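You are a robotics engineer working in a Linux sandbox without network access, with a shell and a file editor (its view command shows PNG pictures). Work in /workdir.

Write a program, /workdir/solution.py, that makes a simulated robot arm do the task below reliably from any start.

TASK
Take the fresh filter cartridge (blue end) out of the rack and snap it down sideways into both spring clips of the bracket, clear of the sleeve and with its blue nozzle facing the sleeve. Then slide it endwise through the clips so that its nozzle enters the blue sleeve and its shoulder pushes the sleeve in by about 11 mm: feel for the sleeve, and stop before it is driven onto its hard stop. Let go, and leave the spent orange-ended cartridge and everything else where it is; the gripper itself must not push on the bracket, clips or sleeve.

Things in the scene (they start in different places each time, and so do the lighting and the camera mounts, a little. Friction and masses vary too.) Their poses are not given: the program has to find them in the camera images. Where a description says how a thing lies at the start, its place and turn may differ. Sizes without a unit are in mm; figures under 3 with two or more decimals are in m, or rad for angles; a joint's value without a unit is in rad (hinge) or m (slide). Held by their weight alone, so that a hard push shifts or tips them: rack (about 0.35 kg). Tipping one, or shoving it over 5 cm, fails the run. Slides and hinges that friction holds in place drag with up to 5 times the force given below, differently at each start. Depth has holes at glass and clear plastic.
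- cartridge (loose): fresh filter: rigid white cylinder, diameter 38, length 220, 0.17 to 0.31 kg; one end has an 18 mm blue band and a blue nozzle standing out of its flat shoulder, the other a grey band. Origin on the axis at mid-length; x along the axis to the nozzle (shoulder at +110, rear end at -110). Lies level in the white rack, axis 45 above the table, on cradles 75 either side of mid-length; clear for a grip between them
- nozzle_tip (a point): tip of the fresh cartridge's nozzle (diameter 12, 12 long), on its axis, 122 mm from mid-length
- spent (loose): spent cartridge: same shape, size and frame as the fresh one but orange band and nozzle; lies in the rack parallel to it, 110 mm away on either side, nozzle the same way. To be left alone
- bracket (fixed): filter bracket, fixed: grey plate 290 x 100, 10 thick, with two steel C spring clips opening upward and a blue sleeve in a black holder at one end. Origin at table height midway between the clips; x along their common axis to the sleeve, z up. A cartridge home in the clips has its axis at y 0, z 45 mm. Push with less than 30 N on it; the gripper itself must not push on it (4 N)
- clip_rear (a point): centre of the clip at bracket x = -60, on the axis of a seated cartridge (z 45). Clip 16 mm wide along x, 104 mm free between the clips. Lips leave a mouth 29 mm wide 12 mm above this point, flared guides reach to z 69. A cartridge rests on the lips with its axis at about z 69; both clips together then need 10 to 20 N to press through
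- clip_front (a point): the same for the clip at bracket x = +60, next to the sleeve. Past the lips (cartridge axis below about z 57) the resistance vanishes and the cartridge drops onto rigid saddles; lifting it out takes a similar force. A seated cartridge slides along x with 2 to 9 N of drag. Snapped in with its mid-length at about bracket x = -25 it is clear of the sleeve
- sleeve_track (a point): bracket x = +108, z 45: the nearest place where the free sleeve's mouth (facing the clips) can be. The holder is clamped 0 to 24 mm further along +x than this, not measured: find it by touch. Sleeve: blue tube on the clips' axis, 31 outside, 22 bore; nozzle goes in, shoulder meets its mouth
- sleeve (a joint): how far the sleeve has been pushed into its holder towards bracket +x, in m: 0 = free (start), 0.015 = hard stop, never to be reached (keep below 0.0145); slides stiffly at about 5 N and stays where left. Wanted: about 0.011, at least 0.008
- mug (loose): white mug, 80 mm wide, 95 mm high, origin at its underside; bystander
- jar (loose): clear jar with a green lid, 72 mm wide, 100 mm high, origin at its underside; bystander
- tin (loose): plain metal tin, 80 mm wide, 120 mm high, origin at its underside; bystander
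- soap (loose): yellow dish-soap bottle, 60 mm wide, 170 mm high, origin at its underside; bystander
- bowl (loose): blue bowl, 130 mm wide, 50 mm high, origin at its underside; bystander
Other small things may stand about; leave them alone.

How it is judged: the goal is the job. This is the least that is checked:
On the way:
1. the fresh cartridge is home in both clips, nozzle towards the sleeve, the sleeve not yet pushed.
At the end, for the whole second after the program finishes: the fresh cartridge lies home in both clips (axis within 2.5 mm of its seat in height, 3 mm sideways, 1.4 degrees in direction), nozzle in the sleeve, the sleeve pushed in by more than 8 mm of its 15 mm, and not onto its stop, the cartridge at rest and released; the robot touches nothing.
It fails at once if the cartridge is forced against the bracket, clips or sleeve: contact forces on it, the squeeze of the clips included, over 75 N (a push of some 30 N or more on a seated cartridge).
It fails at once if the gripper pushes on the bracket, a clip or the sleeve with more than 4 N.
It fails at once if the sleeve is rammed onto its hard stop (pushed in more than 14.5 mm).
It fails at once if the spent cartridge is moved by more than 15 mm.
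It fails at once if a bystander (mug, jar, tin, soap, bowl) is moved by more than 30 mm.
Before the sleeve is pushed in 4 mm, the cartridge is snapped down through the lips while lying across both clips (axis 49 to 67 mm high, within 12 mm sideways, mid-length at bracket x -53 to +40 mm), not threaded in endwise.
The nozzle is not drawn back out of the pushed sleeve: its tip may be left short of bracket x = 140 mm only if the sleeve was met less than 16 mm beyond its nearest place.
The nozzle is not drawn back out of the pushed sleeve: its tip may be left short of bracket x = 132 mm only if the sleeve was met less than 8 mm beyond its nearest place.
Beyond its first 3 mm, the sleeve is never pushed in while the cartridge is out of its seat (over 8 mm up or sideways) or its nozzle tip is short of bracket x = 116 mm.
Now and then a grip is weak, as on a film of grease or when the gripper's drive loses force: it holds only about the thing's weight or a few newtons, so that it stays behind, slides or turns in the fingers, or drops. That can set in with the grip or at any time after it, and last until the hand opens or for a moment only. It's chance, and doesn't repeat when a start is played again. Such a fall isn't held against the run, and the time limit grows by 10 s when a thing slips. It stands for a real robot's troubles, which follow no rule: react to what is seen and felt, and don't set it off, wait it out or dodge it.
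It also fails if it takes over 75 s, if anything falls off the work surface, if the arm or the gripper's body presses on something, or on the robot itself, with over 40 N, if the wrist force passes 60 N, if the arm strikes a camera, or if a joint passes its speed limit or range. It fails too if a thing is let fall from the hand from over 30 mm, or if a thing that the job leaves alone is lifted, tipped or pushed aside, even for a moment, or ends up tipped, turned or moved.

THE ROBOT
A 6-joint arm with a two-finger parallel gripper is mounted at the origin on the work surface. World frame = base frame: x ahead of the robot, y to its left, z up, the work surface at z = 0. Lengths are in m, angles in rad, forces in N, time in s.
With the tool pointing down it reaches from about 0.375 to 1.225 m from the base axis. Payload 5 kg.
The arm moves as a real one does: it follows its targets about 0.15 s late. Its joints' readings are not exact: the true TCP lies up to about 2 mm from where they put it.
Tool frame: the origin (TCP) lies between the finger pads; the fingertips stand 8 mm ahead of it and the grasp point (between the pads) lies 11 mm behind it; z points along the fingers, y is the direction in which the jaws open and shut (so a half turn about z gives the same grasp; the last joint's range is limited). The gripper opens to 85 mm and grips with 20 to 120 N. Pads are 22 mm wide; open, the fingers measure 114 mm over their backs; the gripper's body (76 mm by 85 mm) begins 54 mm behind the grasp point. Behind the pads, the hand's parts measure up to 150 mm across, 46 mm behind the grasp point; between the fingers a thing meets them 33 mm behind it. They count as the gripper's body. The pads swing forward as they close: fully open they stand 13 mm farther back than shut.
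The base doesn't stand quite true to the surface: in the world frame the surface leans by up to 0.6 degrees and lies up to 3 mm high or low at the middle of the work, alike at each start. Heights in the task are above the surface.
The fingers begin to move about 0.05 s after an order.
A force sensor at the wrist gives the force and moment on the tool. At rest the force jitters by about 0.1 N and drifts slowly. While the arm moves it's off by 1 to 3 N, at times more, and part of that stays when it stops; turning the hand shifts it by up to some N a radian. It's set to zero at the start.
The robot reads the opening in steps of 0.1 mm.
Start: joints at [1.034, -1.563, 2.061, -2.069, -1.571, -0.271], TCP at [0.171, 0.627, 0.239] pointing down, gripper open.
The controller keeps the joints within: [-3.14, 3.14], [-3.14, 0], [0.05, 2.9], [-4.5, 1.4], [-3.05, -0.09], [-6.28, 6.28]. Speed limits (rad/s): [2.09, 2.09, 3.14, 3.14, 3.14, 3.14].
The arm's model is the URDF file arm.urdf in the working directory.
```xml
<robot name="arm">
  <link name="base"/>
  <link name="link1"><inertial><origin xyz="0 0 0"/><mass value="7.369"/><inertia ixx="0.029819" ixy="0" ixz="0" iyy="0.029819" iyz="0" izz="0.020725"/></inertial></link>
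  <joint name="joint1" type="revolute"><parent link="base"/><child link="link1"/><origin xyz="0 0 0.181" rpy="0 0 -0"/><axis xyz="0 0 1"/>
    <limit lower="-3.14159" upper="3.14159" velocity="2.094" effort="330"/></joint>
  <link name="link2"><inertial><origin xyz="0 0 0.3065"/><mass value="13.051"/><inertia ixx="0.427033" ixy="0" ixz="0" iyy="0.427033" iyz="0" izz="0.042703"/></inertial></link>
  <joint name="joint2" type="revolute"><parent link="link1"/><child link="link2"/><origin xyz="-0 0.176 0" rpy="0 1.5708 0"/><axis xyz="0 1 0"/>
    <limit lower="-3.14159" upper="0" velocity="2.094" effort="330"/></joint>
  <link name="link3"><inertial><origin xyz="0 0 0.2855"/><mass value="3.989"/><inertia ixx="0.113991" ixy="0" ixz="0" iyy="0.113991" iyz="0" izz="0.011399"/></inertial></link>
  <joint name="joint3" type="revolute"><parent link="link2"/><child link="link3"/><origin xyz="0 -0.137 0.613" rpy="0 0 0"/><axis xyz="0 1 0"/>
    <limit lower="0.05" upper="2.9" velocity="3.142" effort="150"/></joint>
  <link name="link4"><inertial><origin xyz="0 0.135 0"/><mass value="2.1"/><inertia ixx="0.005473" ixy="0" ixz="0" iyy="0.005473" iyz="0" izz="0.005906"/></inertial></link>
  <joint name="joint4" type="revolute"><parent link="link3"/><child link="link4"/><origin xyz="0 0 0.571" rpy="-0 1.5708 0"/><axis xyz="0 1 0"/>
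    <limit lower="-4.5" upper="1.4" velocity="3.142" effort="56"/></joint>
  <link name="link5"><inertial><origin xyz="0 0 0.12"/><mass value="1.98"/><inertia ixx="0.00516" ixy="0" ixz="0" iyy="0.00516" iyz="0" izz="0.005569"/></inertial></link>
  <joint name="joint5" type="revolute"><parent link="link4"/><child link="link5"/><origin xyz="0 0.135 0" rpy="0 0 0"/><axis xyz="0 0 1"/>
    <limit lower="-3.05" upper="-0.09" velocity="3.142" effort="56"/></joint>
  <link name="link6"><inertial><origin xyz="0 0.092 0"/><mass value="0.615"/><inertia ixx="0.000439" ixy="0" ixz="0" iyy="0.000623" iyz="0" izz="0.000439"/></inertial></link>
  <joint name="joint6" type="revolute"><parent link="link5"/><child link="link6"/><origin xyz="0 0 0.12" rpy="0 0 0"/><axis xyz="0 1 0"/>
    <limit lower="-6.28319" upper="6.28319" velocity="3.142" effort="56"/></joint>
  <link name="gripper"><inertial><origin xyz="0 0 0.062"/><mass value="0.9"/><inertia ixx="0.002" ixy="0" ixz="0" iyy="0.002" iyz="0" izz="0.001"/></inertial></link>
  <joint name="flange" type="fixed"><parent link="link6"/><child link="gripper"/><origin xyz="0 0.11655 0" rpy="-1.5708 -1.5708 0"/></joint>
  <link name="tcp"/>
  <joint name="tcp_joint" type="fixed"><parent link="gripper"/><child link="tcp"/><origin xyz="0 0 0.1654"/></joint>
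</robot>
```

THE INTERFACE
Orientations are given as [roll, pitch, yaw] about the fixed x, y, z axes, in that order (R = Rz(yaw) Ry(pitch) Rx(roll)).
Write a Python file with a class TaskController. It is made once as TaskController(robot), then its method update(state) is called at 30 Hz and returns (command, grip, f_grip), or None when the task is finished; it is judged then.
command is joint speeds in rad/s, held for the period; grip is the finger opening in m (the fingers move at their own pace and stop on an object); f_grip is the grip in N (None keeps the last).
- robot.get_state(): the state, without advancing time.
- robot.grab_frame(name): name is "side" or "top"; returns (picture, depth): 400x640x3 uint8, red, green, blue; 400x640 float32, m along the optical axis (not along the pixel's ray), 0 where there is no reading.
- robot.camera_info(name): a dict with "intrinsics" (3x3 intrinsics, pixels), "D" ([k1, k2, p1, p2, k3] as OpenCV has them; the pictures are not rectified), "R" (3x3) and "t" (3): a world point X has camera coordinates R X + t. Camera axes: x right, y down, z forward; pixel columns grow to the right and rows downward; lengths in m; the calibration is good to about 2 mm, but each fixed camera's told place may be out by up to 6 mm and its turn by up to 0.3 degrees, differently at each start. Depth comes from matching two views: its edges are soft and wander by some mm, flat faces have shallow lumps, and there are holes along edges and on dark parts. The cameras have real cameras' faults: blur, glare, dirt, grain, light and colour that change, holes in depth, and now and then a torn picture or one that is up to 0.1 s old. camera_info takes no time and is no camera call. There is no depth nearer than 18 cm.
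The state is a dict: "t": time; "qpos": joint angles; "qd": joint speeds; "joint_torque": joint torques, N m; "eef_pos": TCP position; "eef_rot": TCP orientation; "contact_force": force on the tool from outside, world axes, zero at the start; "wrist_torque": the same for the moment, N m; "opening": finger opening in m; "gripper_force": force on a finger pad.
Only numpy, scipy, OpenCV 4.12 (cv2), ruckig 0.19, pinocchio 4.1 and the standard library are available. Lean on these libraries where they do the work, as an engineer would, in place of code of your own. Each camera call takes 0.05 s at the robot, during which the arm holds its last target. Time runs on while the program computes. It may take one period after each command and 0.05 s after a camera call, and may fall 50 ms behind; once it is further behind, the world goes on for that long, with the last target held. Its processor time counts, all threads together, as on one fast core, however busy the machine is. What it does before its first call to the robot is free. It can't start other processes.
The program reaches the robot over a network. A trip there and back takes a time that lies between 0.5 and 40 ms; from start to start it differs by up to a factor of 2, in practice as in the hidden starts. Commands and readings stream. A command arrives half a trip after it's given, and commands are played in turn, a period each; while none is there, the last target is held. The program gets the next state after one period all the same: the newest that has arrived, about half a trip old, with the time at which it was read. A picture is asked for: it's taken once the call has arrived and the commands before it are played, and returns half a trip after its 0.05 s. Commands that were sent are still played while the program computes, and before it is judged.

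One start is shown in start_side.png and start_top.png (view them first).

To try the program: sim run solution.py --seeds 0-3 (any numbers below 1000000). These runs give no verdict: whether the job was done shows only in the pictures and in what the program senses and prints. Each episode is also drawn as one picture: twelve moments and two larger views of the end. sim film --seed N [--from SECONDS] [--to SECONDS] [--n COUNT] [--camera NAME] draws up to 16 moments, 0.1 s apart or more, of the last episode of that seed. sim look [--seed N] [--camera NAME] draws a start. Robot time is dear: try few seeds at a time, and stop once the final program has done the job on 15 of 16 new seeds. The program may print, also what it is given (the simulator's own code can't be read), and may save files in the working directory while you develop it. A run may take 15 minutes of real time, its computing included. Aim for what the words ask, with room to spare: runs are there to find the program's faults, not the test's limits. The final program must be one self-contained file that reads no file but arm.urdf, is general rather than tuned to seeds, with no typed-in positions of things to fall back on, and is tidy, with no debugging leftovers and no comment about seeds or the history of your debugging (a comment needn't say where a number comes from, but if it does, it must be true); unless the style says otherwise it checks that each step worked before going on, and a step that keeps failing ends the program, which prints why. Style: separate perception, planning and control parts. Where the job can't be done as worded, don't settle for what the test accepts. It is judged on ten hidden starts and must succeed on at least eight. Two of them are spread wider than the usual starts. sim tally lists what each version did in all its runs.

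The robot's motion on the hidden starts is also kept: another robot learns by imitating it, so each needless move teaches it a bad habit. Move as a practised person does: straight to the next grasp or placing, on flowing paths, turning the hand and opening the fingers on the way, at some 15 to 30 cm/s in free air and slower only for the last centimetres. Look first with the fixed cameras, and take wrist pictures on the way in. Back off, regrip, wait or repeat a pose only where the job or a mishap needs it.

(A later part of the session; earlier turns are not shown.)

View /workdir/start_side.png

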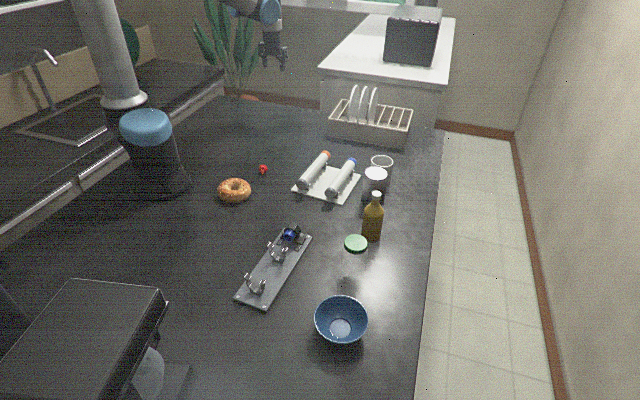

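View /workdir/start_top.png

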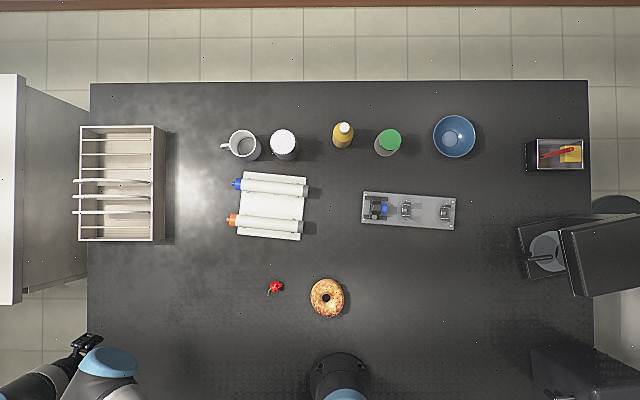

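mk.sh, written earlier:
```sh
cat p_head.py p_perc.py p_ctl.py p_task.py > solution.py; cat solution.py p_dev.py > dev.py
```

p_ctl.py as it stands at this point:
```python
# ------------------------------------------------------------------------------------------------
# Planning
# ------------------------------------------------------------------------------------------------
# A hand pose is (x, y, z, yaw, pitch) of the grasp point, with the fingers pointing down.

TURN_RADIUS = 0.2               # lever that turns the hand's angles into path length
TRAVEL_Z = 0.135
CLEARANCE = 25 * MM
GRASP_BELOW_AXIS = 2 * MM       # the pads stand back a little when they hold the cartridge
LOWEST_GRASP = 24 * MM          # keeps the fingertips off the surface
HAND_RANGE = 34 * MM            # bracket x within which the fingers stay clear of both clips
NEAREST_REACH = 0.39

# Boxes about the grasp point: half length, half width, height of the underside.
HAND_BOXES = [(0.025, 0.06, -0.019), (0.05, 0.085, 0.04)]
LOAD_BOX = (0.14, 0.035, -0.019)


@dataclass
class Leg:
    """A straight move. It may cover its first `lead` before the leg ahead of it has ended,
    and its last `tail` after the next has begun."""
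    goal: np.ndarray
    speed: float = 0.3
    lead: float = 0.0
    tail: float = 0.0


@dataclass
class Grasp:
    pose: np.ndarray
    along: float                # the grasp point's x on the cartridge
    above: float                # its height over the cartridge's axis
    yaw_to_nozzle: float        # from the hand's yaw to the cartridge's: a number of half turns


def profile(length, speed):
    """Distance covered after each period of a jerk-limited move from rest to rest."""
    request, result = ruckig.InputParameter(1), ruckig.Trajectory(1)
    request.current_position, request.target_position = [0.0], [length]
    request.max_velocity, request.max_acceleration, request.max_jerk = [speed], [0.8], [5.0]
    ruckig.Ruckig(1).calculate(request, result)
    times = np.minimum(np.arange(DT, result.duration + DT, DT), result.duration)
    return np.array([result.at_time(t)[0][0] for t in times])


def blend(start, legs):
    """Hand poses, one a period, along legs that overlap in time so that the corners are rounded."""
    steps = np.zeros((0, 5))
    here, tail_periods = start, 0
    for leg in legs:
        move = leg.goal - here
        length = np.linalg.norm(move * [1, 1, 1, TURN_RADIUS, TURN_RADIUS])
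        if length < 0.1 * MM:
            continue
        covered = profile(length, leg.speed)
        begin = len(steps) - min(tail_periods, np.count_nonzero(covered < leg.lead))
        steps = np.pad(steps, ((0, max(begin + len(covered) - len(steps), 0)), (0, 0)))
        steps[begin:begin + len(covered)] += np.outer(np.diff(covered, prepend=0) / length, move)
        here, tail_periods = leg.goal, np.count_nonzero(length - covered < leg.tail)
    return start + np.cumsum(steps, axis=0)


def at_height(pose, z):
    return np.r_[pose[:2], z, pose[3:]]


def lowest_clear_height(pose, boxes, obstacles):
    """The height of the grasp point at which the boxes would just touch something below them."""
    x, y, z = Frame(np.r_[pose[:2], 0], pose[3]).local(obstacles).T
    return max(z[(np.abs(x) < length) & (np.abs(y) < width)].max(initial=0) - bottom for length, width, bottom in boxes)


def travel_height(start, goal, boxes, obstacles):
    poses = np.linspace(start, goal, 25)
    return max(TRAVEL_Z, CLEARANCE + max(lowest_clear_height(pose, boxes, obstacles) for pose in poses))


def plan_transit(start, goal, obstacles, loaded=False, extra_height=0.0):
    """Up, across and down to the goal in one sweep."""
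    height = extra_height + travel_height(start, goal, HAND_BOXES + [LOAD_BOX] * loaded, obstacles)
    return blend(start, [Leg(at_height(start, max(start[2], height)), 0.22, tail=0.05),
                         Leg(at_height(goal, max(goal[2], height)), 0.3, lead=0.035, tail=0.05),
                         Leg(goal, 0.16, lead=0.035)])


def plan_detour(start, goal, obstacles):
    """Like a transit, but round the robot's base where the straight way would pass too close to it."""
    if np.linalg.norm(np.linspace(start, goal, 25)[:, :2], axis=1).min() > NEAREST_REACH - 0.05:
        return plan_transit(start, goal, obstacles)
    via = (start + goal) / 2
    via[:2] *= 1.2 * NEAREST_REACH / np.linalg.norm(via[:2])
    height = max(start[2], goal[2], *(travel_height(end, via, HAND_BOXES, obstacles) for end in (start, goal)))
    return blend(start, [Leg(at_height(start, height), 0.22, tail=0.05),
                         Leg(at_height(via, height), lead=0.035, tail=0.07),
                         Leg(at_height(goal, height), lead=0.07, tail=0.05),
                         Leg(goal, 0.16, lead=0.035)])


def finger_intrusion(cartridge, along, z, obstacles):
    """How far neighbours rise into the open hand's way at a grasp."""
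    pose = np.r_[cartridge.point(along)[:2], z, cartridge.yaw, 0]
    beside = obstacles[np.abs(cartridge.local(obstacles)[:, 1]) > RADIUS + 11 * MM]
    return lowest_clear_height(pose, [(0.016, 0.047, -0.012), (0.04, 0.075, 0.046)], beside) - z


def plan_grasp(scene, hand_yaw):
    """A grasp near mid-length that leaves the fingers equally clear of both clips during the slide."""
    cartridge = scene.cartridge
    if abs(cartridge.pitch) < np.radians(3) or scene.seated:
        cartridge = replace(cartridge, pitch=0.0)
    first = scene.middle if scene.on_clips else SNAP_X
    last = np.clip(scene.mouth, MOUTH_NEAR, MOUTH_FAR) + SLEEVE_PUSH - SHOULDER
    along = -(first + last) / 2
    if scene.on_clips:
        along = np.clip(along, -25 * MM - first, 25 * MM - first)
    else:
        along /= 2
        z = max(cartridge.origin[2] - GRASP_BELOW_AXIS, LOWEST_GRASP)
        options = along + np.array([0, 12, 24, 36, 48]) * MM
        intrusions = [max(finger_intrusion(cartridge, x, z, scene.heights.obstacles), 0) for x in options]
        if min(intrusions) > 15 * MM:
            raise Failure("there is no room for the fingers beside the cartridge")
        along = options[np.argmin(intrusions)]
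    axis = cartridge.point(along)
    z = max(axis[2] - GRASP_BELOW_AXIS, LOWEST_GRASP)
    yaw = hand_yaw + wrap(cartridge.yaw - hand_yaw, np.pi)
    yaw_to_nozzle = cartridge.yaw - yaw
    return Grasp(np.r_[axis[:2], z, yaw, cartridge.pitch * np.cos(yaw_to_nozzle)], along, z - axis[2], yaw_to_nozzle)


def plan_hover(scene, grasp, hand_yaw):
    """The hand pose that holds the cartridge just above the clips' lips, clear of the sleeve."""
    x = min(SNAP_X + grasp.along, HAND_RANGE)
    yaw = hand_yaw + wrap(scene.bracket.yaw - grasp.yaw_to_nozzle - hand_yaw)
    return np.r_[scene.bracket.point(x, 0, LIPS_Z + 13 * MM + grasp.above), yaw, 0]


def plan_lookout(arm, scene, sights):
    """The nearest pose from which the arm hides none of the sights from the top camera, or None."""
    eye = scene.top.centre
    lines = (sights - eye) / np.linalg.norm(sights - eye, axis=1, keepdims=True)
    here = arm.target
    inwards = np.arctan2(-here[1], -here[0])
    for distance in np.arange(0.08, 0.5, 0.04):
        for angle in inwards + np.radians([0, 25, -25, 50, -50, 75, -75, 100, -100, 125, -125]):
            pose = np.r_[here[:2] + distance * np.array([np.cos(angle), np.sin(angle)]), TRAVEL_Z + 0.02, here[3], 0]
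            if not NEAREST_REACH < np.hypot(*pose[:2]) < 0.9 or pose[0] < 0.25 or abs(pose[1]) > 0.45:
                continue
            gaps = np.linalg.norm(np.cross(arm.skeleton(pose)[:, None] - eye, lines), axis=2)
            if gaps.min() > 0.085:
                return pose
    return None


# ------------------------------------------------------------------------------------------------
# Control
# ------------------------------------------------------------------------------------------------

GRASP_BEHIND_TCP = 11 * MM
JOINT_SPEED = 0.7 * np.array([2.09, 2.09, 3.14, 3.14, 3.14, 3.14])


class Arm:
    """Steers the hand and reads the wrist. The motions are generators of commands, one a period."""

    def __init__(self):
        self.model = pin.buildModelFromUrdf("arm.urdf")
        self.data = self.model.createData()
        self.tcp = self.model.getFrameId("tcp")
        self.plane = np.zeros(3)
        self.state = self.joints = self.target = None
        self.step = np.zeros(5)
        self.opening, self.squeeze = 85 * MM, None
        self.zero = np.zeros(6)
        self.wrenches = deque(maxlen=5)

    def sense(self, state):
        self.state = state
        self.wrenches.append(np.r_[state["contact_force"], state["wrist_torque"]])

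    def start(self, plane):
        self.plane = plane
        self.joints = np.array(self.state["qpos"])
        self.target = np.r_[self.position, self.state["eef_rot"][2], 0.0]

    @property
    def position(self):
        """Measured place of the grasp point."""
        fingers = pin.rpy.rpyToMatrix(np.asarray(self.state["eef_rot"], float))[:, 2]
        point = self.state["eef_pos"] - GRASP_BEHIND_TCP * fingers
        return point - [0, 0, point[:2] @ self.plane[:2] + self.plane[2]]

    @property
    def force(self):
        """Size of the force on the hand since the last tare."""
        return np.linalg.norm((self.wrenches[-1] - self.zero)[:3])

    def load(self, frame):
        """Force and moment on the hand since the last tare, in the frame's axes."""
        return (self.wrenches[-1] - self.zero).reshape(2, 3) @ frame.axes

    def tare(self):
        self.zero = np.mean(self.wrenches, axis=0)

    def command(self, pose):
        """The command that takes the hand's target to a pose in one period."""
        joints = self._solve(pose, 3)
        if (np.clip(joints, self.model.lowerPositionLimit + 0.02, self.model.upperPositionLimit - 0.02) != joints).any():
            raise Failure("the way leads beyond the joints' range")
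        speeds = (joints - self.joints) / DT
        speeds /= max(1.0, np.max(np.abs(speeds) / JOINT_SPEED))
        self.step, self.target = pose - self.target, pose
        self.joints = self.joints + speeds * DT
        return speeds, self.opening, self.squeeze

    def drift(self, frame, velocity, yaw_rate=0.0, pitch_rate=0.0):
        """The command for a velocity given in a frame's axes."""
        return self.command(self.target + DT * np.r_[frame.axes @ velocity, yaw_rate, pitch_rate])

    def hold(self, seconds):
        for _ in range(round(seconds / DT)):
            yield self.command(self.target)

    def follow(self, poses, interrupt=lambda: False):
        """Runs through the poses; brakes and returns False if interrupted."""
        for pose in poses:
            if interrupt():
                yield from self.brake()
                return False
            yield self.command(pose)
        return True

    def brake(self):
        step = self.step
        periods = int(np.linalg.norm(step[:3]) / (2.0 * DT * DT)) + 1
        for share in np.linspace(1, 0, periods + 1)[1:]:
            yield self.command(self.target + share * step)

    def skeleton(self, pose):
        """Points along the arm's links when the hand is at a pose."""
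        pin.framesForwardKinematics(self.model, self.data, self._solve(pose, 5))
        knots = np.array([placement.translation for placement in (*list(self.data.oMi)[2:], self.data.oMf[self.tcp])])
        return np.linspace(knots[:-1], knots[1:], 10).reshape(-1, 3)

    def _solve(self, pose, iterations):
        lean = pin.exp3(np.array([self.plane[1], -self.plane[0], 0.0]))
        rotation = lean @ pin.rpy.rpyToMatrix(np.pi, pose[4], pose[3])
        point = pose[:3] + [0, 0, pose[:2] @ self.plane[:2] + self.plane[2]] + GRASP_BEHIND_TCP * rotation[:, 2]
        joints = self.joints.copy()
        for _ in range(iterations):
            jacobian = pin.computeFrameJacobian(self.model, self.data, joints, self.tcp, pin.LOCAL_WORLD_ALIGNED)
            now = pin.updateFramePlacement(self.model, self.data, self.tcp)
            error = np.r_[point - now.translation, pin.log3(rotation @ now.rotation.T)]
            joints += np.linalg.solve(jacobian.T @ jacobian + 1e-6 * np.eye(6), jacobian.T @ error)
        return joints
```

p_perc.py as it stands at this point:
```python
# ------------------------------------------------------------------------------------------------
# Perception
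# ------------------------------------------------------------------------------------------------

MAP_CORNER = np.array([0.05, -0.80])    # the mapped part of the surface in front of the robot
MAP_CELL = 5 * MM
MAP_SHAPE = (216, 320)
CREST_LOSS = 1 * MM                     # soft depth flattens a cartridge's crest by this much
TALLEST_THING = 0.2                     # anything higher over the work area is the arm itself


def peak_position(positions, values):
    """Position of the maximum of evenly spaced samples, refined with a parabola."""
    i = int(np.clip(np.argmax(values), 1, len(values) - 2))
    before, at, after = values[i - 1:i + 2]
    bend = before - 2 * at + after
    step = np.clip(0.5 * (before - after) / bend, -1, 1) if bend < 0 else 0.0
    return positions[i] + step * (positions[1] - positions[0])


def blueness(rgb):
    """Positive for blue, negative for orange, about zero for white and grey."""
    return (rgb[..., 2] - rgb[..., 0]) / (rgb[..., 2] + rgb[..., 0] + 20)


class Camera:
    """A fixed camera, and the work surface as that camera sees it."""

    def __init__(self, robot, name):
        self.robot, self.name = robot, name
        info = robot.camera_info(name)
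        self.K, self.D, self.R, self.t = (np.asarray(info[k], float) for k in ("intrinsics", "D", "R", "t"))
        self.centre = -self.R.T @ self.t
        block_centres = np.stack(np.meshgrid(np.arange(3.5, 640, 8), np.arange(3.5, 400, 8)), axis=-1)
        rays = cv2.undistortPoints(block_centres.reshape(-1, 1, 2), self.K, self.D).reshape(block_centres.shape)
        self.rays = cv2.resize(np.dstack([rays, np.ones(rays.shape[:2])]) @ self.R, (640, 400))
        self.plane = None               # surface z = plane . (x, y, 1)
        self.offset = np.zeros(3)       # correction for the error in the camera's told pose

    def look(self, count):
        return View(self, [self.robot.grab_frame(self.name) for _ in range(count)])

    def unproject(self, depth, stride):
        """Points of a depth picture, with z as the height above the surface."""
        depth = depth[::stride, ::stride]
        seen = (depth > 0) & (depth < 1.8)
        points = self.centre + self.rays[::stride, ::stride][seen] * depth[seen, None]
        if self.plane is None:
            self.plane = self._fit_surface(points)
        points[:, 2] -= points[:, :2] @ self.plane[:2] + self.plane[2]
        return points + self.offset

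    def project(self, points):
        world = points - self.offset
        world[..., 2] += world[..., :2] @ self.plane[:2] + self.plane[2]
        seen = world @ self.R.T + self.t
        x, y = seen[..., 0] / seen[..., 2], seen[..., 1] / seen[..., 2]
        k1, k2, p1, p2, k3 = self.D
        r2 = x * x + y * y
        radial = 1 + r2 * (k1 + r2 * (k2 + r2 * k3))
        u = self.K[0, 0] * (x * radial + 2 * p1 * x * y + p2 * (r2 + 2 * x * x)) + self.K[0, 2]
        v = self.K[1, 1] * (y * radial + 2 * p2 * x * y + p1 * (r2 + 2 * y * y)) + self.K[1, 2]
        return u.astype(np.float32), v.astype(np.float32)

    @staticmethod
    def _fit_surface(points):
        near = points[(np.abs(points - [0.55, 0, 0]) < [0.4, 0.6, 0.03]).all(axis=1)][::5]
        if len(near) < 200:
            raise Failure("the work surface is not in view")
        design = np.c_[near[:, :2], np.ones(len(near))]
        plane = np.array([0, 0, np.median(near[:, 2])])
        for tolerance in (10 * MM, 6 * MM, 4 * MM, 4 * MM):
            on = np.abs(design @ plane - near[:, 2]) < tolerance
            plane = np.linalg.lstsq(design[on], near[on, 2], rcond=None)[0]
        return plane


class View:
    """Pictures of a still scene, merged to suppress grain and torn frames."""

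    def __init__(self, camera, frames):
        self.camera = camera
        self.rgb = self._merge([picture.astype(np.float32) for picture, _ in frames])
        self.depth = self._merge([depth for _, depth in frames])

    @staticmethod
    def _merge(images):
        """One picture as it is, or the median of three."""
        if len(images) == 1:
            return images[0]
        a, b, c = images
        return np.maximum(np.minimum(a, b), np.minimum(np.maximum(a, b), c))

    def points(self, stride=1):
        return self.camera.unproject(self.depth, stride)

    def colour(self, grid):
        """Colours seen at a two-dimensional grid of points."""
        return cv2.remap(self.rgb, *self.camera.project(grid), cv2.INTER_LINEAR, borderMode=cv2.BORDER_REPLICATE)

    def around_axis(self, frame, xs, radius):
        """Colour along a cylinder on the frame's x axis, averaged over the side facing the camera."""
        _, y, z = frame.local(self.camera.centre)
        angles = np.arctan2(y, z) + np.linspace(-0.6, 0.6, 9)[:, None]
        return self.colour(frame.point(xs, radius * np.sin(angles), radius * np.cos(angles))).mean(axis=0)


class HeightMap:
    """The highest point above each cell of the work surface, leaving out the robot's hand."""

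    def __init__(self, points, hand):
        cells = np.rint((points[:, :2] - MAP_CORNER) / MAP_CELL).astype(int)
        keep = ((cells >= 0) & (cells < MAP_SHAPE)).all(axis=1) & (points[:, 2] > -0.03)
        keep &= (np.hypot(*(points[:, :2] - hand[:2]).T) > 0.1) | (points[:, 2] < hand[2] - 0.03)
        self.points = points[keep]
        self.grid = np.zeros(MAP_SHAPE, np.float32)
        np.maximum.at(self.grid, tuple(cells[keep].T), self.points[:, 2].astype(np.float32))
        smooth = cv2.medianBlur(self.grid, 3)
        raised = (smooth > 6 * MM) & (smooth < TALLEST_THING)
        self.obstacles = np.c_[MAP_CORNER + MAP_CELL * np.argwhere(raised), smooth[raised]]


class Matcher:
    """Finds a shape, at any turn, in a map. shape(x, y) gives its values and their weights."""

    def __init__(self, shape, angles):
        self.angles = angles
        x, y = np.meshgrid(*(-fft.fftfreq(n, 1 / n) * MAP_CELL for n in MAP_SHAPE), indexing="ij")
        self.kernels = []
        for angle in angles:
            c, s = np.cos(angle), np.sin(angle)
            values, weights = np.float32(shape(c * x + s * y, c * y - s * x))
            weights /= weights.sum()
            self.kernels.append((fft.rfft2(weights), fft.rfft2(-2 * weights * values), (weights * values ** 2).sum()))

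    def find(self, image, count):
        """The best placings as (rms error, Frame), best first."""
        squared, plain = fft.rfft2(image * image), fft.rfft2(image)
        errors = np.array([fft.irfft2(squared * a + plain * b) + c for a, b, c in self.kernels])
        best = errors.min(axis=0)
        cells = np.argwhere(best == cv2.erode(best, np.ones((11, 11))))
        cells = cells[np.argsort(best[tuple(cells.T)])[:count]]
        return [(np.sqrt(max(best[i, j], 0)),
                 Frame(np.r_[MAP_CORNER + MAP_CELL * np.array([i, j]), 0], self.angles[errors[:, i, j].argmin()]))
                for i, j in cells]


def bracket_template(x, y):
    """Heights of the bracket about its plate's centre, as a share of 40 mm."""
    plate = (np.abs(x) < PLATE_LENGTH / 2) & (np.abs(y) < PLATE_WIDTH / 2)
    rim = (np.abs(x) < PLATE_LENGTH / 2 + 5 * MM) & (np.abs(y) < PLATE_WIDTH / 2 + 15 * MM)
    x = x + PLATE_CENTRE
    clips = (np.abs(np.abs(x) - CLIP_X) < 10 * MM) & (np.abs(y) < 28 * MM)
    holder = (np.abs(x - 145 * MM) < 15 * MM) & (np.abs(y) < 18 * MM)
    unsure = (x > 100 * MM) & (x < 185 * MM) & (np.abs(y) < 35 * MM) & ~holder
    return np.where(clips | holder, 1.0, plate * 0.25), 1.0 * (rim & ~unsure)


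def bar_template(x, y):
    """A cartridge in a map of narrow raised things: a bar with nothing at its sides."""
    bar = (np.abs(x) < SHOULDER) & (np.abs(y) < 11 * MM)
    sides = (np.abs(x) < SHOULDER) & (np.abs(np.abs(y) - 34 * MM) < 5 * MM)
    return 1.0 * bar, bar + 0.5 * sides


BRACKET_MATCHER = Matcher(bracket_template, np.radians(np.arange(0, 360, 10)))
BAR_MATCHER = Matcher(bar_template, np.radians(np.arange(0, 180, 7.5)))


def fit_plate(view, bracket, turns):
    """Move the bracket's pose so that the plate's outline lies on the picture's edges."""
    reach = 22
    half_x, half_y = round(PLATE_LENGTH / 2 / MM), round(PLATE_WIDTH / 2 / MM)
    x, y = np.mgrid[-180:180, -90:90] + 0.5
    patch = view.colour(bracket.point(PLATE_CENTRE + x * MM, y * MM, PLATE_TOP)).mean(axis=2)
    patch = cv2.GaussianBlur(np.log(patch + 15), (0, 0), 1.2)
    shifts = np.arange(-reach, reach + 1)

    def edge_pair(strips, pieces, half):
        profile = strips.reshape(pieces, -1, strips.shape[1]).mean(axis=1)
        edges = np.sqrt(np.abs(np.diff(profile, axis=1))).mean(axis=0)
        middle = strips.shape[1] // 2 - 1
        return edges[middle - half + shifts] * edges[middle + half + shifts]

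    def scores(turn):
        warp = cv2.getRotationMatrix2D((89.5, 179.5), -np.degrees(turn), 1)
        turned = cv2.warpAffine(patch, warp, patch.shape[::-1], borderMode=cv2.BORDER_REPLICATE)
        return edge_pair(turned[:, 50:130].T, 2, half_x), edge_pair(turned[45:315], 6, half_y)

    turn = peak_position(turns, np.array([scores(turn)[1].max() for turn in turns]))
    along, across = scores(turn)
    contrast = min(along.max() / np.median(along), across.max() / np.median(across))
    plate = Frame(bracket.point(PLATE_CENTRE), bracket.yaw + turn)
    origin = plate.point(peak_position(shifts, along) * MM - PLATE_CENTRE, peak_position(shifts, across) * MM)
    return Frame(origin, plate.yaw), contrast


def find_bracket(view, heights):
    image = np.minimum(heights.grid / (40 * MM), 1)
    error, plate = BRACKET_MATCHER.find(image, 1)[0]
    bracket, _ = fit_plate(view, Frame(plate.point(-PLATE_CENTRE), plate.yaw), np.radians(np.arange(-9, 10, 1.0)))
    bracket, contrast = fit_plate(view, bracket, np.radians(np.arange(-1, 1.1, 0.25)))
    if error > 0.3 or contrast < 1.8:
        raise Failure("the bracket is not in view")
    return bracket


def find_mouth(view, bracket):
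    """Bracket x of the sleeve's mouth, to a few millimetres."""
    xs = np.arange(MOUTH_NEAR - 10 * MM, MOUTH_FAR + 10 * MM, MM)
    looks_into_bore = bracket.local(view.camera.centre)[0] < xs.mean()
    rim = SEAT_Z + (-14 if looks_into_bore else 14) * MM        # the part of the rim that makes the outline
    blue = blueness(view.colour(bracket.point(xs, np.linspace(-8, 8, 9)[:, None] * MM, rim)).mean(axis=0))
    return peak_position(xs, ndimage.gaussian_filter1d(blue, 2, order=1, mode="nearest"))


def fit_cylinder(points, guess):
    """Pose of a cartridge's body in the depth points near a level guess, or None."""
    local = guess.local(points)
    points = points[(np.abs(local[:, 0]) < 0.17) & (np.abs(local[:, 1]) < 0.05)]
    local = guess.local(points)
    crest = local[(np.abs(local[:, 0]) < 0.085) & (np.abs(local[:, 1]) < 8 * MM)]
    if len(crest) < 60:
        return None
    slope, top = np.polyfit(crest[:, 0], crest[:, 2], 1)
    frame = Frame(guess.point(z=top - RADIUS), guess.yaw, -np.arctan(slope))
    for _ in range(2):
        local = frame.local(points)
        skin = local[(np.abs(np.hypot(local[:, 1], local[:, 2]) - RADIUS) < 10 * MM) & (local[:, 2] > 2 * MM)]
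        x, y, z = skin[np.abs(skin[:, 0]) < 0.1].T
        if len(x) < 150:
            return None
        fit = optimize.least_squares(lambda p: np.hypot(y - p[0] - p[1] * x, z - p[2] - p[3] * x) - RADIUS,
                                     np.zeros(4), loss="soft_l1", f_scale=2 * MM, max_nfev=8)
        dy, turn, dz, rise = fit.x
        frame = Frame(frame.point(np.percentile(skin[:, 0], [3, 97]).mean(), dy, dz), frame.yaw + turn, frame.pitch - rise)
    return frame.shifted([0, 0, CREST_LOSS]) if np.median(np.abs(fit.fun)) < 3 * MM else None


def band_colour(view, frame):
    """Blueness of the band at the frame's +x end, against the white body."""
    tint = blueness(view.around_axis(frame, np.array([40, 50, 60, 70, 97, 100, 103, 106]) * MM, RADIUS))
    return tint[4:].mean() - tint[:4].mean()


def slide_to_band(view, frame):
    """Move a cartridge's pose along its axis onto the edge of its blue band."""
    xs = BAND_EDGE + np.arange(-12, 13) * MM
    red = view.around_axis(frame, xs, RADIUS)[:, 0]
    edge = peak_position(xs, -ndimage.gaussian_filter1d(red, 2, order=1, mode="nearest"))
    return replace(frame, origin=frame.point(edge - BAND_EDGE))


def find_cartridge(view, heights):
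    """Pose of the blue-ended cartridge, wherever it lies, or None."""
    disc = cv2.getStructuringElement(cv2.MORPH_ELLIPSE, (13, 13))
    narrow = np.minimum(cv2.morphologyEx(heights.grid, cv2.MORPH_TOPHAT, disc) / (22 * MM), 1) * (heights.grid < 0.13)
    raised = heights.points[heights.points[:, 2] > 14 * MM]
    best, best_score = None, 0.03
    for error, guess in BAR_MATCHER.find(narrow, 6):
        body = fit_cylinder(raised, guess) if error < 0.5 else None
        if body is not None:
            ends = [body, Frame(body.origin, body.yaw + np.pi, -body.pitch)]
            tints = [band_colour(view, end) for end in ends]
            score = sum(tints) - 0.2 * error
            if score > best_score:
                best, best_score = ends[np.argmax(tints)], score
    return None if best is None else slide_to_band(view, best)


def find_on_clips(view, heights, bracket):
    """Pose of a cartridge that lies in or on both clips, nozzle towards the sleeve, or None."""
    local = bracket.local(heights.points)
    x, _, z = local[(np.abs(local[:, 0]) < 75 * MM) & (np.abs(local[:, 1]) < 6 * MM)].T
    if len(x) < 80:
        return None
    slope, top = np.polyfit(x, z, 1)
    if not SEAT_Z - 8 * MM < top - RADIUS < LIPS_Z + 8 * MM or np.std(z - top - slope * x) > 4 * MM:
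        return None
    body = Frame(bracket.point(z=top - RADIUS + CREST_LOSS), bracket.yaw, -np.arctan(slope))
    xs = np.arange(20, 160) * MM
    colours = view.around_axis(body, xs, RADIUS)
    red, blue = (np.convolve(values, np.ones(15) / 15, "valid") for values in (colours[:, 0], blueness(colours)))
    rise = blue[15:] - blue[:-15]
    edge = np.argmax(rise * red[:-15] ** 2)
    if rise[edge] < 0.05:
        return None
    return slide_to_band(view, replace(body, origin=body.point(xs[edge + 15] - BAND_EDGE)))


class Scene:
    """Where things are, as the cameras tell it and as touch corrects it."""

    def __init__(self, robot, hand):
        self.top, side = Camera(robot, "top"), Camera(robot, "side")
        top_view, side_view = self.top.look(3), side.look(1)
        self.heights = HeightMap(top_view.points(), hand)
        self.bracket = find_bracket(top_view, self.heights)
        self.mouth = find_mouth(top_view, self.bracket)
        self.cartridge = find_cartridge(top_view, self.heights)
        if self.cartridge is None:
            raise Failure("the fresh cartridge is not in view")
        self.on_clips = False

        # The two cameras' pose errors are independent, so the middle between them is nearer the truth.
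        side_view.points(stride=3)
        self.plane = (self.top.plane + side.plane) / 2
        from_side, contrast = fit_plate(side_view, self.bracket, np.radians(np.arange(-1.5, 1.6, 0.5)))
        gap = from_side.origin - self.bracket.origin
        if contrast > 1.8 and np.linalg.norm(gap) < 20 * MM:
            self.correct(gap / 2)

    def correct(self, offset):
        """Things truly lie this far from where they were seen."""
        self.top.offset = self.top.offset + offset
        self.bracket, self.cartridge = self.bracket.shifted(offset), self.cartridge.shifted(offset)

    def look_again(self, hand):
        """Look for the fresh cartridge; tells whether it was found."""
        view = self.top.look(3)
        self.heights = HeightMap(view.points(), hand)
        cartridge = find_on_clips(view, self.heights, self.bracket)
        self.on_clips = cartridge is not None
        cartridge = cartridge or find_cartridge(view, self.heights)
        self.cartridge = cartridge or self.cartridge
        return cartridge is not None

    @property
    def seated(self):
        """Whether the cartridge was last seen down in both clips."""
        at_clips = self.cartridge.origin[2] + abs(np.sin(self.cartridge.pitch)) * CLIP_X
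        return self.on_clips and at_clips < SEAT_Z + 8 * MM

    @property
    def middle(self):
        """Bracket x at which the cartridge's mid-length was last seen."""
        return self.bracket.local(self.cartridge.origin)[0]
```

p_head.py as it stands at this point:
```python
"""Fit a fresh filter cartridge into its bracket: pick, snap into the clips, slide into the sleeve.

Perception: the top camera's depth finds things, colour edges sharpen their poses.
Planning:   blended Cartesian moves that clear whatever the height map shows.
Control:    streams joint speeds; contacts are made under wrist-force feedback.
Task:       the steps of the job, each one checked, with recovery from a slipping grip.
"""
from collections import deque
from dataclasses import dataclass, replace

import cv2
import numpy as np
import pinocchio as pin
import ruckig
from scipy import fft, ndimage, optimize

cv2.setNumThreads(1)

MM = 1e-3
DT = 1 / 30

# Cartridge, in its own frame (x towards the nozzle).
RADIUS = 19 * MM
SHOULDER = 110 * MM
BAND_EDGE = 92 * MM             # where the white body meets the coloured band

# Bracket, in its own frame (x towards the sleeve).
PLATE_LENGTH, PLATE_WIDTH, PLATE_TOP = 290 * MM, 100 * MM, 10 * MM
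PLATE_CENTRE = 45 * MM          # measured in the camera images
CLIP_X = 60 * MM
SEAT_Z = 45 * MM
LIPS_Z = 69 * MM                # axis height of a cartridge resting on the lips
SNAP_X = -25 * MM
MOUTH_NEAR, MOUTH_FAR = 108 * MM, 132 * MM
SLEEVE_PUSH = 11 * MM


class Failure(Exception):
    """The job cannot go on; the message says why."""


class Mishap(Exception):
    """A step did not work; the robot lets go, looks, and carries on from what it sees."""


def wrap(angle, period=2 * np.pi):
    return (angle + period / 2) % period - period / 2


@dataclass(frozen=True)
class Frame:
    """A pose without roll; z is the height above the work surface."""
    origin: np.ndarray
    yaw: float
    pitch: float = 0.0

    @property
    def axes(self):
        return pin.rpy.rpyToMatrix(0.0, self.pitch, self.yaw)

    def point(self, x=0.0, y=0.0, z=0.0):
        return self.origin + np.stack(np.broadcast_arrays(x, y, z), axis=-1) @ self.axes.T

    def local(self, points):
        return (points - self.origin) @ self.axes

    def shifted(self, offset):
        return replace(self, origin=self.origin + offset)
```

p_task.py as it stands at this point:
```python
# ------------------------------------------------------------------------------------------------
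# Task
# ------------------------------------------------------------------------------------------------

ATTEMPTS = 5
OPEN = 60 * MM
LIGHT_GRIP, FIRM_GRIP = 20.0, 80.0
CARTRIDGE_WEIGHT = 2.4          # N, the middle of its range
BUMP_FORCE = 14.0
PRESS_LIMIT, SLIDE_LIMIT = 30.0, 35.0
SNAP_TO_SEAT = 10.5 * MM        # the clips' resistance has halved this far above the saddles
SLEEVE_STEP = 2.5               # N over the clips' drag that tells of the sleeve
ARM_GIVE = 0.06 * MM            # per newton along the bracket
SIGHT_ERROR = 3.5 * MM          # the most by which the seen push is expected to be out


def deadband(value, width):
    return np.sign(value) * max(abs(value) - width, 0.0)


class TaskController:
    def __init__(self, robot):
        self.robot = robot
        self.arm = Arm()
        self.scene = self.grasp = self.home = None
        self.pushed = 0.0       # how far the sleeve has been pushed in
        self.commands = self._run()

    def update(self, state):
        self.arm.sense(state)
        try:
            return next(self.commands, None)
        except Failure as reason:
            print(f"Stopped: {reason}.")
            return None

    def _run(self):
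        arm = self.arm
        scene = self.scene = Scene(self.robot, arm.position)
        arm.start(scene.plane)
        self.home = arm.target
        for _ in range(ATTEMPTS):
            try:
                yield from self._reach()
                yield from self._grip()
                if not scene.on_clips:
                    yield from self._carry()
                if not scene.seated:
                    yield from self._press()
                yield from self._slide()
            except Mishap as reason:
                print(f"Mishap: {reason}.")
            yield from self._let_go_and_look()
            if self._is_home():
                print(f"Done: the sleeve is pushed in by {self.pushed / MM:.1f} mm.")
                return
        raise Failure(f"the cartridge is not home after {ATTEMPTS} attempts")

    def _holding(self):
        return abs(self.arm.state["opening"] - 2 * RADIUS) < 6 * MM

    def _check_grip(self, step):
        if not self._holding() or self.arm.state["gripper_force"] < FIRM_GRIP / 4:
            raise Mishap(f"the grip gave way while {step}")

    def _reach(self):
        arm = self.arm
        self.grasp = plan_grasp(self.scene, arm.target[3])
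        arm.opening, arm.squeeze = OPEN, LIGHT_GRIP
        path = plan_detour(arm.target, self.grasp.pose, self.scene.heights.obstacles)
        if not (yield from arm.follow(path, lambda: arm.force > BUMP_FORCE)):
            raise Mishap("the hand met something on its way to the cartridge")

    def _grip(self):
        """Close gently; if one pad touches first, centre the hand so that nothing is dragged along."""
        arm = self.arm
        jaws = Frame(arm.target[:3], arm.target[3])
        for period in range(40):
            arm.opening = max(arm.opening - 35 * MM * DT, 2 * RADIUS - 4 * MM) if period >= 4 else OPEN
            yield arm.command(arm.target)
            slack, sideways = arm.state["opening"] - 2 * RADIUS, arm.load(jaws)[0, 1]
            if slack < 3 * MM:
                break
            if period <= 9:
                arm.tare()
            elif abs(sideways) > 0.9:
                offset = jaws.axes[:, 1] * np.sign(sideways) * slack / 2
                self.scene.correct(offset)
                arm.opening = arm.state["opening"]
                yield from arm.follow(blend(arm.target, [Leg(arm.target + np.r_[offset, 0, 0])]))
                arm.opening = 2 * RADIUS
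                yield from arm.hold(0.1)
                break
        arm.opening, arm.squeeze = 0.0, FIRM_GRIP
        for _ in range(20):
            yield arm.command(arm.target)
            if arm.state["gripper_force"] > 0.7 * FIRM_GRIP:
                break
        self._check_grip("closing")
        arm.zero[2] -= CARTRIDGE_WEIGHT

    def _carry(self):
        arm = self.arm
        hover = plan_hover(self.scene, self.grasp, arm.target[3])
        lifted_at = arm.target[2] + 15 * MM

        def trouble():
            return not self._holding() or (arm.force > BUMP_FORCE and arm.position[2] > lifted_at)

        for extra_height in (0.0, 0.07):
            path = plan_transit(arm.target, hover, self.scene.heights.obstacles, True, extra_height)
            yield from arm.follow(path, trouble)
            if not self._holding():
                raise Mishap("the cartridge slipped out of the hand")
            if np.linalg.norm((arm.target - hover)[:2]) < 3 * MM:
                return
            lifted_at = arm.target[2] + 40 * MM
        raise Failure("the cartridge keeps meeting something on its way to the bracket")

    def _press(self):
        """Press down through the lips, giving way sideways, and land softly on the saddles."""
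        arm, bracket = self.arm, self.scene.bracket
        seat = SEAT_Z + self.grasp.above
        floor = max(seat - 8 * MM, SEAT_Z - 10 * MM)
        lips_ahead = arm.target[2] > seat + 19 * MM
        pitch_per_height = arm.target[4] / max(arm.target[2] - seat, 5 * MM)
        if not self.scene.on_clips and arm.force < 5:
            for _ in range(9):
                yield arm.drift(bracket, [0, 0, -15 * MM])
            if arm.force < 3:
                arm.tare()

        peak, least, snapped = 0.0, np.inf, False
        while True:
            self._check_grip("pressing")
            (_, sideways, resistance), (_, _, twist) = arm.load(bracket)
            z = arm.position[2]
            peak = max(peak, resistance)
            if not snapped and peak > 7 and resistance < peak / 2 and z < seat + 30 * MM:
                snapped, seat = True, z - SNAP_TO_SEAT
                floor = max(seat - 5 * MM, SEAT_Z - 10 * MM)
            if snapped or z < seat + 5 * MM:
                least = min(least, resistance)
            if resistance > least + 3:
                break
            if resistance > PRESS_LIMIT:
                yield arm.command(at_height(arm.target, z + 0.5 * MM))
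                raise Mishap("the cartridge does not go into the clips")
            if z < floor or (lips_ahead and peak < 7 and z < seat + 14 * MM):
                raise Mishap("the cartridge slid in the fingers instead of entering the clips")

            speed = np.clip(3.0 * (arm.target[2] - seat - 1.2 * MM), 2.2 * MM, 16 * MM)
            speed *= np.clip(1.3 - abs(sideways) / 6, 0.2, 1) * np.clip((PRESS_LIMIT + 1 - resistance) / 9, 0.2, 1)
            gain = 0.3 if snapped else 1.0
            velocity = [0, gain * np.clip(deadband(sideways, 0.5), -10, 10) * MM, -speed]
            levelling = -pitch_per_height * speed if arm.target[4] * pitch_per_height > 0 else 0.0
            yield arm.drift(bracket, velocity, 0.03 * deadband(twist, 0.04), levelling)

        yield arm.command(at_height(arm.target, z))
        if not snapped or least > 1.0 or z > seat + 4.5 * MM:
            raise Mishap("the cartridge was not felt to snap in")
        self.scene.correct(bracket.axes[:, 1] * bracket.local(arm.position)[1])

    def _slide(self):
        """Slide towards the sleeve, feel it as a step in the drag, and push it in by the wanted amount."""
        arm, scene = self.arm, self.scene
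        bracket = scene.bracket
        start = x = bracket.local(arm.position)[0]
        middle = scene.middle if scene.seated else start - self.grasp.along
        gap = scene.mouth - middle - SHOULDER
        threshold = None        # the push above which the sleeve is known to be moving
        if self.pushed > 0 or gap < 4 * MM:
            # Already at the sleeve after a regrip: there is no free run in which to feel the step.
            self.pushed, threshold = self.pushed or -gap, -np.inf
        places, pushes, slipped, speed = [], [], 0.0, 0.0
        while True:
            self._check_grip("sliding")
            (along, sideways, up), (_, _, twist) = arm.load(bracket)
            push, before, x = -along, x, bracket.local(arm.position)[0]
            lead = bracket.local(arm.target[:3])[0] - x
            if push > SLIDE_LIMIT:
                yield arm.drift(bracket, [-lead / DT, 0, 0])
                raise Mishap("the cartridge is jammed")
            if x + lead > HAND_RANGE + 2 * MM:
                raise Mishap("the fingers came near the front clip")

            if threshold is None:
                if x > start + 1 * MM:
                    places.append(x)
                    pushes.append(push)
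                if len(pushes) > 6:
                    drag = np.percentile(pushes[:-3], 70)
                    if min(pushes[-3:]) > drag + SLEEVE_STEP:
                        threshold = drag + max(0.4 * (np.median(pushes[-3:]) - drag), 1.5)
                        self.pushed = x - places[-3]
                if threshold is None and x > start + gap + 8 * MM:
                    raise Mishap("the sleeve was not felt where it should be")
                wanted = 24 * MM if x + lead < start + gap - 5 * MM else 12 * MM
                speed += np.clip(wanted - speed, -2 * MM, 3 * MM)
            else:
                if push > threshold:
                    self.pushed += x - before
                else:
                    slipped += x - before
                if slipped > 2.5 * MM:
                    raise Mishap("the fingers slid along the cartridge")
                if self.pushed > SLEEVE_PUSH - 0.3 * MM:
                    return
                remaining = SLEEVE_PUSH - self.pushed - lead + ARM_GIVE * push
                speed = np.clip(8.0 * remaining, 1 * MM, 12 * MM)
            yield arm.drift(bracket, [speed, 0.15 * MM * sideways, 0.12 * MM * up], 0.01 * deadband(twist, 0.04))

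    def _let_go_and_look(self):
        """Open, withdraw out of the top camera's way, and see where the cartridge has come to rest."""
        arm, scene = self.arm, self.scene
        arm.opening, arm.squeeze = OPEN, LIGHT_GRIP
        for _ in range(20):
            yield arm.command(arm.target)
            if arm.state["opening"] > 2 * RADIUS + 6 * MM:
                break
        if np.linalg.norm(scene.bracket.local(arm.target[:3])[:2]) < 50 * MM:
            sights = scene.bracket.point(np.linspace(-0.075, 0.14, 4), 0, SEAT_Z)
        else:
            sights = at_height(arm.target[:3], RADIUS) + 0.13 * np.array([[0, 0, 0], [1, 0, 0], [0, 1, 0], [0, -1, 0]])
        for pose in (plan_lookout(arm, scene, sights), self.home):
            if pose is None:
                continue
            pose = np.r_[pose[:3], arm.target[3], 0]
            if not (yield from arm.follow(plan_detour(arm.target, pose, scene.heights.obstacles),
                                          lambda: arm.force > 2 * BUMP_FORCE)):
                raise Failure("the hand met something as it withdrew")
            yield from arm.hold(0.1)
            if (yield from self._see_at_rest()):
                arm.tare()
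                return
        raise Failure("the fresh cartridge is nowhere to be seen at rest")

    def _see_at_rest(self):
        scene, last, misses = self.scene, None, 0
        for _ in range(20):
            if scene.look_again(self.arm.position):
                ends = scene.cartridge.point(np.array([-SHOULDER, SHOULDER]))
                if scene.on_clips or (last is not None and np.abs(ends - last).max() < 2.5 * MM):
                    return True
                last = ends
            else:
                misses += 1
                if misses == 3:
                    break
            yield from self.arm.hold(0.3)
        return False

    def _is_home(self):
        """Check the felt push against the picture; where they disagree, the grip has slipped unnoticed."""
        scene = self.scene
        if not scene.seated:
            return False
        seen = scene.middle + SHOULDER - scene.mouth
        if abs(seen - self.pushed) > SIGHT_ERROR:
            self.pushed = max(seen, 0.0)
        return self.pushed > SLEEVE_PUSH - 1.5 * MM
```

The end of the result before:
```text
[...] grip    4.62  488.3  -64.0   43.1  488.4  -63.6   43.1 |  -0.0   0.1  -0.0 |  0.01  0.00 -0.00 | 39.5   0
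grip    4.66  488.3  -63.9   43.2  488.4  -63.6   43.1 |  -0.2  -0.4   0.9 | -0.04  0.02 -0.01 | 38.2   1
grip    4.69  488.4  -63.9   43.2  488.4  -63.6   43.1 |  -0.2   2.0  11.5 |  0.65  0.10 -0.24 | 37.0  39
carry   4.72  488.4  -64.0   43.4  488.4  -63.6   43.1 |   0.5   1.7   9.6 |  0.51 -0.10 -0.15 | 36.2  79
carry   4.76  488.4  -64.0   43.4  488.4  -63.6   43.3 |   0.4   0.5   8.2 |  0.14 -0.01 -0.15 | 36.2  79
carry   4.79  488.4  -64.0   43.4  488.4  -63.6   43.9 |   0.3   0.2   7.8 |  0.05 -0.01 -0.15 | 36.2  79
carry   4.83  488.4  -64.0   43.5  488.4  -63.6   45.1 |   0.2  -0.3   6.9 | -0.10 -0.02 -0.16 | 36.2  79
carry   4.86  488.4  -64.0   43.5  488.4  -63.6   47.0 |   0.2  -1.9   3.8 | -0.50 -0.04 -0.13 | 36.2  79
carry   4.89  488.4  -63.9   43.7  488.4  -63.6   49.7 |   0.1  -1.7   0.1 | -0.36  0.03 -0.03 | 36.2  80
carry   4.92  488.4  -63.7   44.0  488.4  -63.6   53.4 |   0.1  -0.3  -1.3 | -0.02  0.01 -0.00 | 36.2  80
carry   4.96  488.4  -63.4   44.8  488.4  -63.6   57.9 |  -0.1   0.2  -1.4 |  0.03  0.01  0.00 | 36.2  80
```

```bash
cd /workdir; python3 - <<'E'
def rep(s,a,b):
    assert a in s,a
    return s.replace(a,b)
s=open('p_ctl.py').read()
a=s.index("def travel_height");b=s.index("def finger_intrusion")
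s=s[:a]+'''def plan_transit(start, goal, obstacles, loaded=False, extra_height=0.0):
    """Up, across and down to the goal in one sweep, bowed outwards if it would pass close to the base."""
    line = np.linspace(start, goal, 25)
    radii = np.hypot(*line[:, :2].T)
    bow = max(min(NEAREST_REACH, radii[0], radii[-1]) - radii.min(), 0.0)

    def bowed(poses):
        share = np.hypot(*(poses - start)[:, :2].T) / max(np.hypot(*(goal - start)[:2]), MM)
        scale = 1 + 4 * bow * share * (1 - share) / np.hypot(*poses[:, :2].T)
        return np.c_[poses[:, :2] * scale[:, None], poses[:, 2:]]

    boxes = HAND_BOXES + [LOAD_BOX] if loaded else HAND_BOXES
    height = max(TRAVEL_Z, CLEARANCE + max(lowest_clear_height(pose, boxes, obstacles) for pose in bowed(line)))
    height += extra_height
    return bowed(blend(start, [Leg(at_height(start, max(start[2], height)), 0.22, tail=0.05),
                               Leg(at_height(goal, max(goal[2], height)), 0.3, lead=0.035, tail=0.05),
                               Leg(goal, 0.16, lead=0.035)]))


'''+s[b:]
s=rep(s,'''    first = scene.middle if scene.on_clips else SNAP_X
''','''    first = scene.middle if scene.placed else SNAP_X
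''')
s=rep(s,"np.clip(along, -25 * MM - first, 25 * MM - first)","np.clip(scene.middle + along, -25 * MM, 25 * MM) - scene.middle")
open('p_ctl.py','w').write(s)
s=open('p_perc.py').read()
s=rep(s,'''    @property
    def middle''','''    @property
    def placed(self):
        """Whether it is seated, or lies across both clips with its nozzle clear of the sleeve."""
        return self.seated or (self.on_clips and -42 * MM < self.middle < self.mouth - NOZZLE_TIP - 4 * MM)

    @property
    def middle''')
open('p_perc.py','w').write(s)
s=open('p_head.py').read()
s=rep(s,"coloured band\n","coloured band\nNOZZLE_TIP = 122 * MM\n")
open('p_head.py','w').write(s)
s=open('p_task.py').read()
s=s.replace("plan_detour","plan_transit")
s=rep(s,"                if not scene.on_clips:\n                    yield from self._carry()","                if not scene.placed:\n                    yield from self._carry()")
s=rep(s,'''    def _check_grip(self, step):
        if not self._holding() or self.arm.state["gripper_force"] < FIRM_GRIP / 4:
''','''    def _firm(self):
        return self._holding() and self.arm.state["gripper_force"] > FIRM_GRIP / 4

    def _check_grip(self, step):
        if not self._firm():
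''')
a=s.index("    def _carry");b=s.index("    def _press")
s=s[:a]+'''    def _carry(self):
        """Carry the cartridge to just above the clips; put it back if the grip gives way during the lift."""
        arm = self.arm
        picked_at, hover = arm.target, plan_hover(self.scene, self.grasp, arm.target[3])
        free_above = picked_at[2] + 15 * MM

        def lifting():
            return np.hypot(*(arm.target - picked_at)[:2]) < 1 * MM

        def trouble():
            bumped = arm.force > BUMP_FORCE and arm.position[2] > free_above
            return bumped or not (self._firm() if lifting() else self._holding())

        for extra_height in (0.0, 0.07):
            path = plan_transit(arm.target, hover, self.scene.heights.obstacles, True, extra_height)
            arrived = yield from arm.follow(path, trouble)
            if not arrived and np.hypot(*(arm.target - picked_at)[:2]) < 10 * MM:
                yield from arm.hold(0.15)
                yield from arm.follow(blend(arm.target, [Leg(picked_at, 0.06)]),
                                      lambda: not self._holding() or arm.force > 6)
                raise Mishap("the grip gave way while lifting")
            if not self._holding():
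                raise Mishap("the cartridge slipped out of the hand")
            if np.hypot(*(arm.target - hover)[:2]) < 3 * MM:
                return
            free_above = arm.target[2] + 40 * MM
        raise Failure("the cartridge keeps meeting something on its way to the bracket")

'''+s[b:]
s=rep(s,"if not self.scene.on_clips and arm.force < 5:","if not self.scene.placed and arm.force < 5:")
s=rep(s,'''            self._check_grip("pressing")
            (_, sideways, resistance), (_, _, twist) = arm.load(bracket)
            z = arm.position[2]
            peak = max(peak, resistance)
''','''            (_, sideways, resistance), (_, _, twist) = arm.load(bracket)
            z = arm.position[2]
            peak = max(peak, resistance)
            if peak > 2 or not self._holding():
                self._check_grip("pressing")
''')
s=rep(s,"self.pushed, threshold = self.pushed or -gap, -np.inf","self.pushed, threshold = self.pushed if self.pushed > 0 else -gap, -np.inf")
s=rep(s,'''            self.pushed = max(seen, 0.0)
        return self.pushed > SLEEVE_PUSH - 1.5 * MM''','''            self.pushed = max(seen, 0.0)
        elif 0 < self.pushed < ENOUGH_PUSH:
            self.pushed = (self.pushed + seen) / 2
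        return self.pushed >= ENOUGH_PUSH''')
s=rep(s,"SIGHT_ERROR = 3.5","ENOUGH_PUSH = 9.5 * MM\nSIGHT_ERROR = 3.0")
open('p_task.py','w').write(s)
E
sh mk.sh
cat > p_fault.py <<'E'


_D = TaskController
class TaskController(_D):
    on=None; over=False
    def update(s, st):
        if s.on is not None and not s.over and FAKE: st=dict(st,gripper_force=80.)
        return super().update(st)
    def fault(s,c,st):
        ph=s.phase(); a=s.arm; L=s.scene.bracket.local(a.position)
        if s.on is None and eval(WHEN): s.on=st['t']; print('  FAULT at',s.on)
        if s.on is not None and not s.over:
            if c[1]>.045 or st['t']>s.on+DUR: s.over=True
            elif st['opening']>.036 or OP>.039: return c[0],OP,20.
            else: return c[0],OP,20.
        return c
E
f(){ cat dev.py > $1.py; echo "WHEN=\"$2\"; DUR=$3; OP=$4; FAKE=$5" >> $1.py; cat p_fault.py >> $1.py; }
declare -f f > f.sh
f fa "ph=='carry' and np.hypot(*L[:2])<.3" 0.35 0.043 False
f fb "ph=='press' and L[2]<.066" 99 0.0379 True
f fc "ph=='slide' and s.pushed>.003" 99 0.0381 True
sim run fa.py --seeds 6; sim run fb.py --seeds 7; sim run fc.py --seeds 8
```

```text
seed 6: ran (23.0 s, 0.1 s of it while the program computed)
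  peaks (forces smoothed over 0.04 s; joint_speed as a share of its limit): {'wrist_N': 14.63, 'joint_speed': 0.32}
  printed:
      FAULT at 6.25
    Mishap: the cartridge slipped out of the hand.
      look t=8.7 on_clips False z 19.1 pitch -0.1 felt 0.0 seen -215.8 mouth 115.4
      look t=21.5 on_clips True z 45.0 pitch -0.2 felt 10.8 seen 10.0 mouth 115.4
    Done: the sleeve is pushed in by 10.8 mm.
      log 4402 gripshift 189.9 press Fz 16.8/-3.9 Fy 4.6 dy 0.7 dyaw 0.21 seat 51.1 | land 7.2 push 14.3 Fy 2.1 x -22.9..16.8
seed 6 drawn, picture: /workdir/pics/film_15_6.png
1 run
seed 7: ran (34.56 s, 0.13 s of it while the program computed)
  peaks (forces smoothed over 0.04 s; joint_speed as a share of its limit): {'wrist_N': 14.41, 'joint_speed': 0.3}
  printed:
      FAULT at 8.6333
    Mishap: the cartridge slid in the fingers instead of entering the clips.
      look t=14.7 on_clips True z 68.4 pitch 0.2 felt 0.0 seen -43.1 mouth 126.9
    Mishap: the grip gave way while pressing.
      look t=19.0 on_clips True z 68.0 pitch 0.4 felt 0.0 seen -43.5 mouth 126.9
    Mishap: the grip gave way while pressing.
      look t=23.3 on_clips True z 68.0 pitch 0.2 felt 0.0 seen -43.9 mouth 126.9
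      look t=33.0 on_clips True z 43.6 pitch 0.9 felt 10.7 seen 10.5 mouth 126.9
    Done: the sleeve is pushed in by 10.7 mm.
      log 4508 gripshift 487.5 press Fz 17.2/-3.2 Fy 6.7 dy 1.4 dyaw -0.13 seat 43.7 | land 2.0 push 9.3 Fy 2.0 x -23.6..29.9
seed 7 drawn, picture: /workdir/pics/film_16_7.png
1 run
seed 8: ran (27.27 s, 0.1 s of it while the program computed)
  peaks (forces smoothed over 0.04 s; joint_speed as a share of its limit): {'wrist_N': 21.94, 'joint_speed': 0.36}
  printed:
      FAULT at 14.8833
    Mishap: the fingers slid along the cartridge.
      look t=16.7 on_clips True z 44.7 pitch 0.0 felt 4.0 seen 3.3 mouth 124.4
    Mishap: the grip gave way while sliding.
      look t=21.0 on_clips True z 45.6 pitch -0.6 felt 5.1 seen 3.1 mouth 124.4
      look t=25.8 on_clips True z 45.2 pitch -0.4 felt 10.8 seen 9.9 mouth 124.4
    Done: the sleeve is pushed in by 10.8 mm.
      log 4409 gripshift 480.7 press Fz 18.1/-3.7 Fy 7.8 dy 1.8 dyaw -0.11 seat 43.1 | land 28.0 push 12.9 Fy 13.4 x -25.4..2.3
seed 8 drawn, picture: /workdir/pics/film_17_8.png
1 run
```

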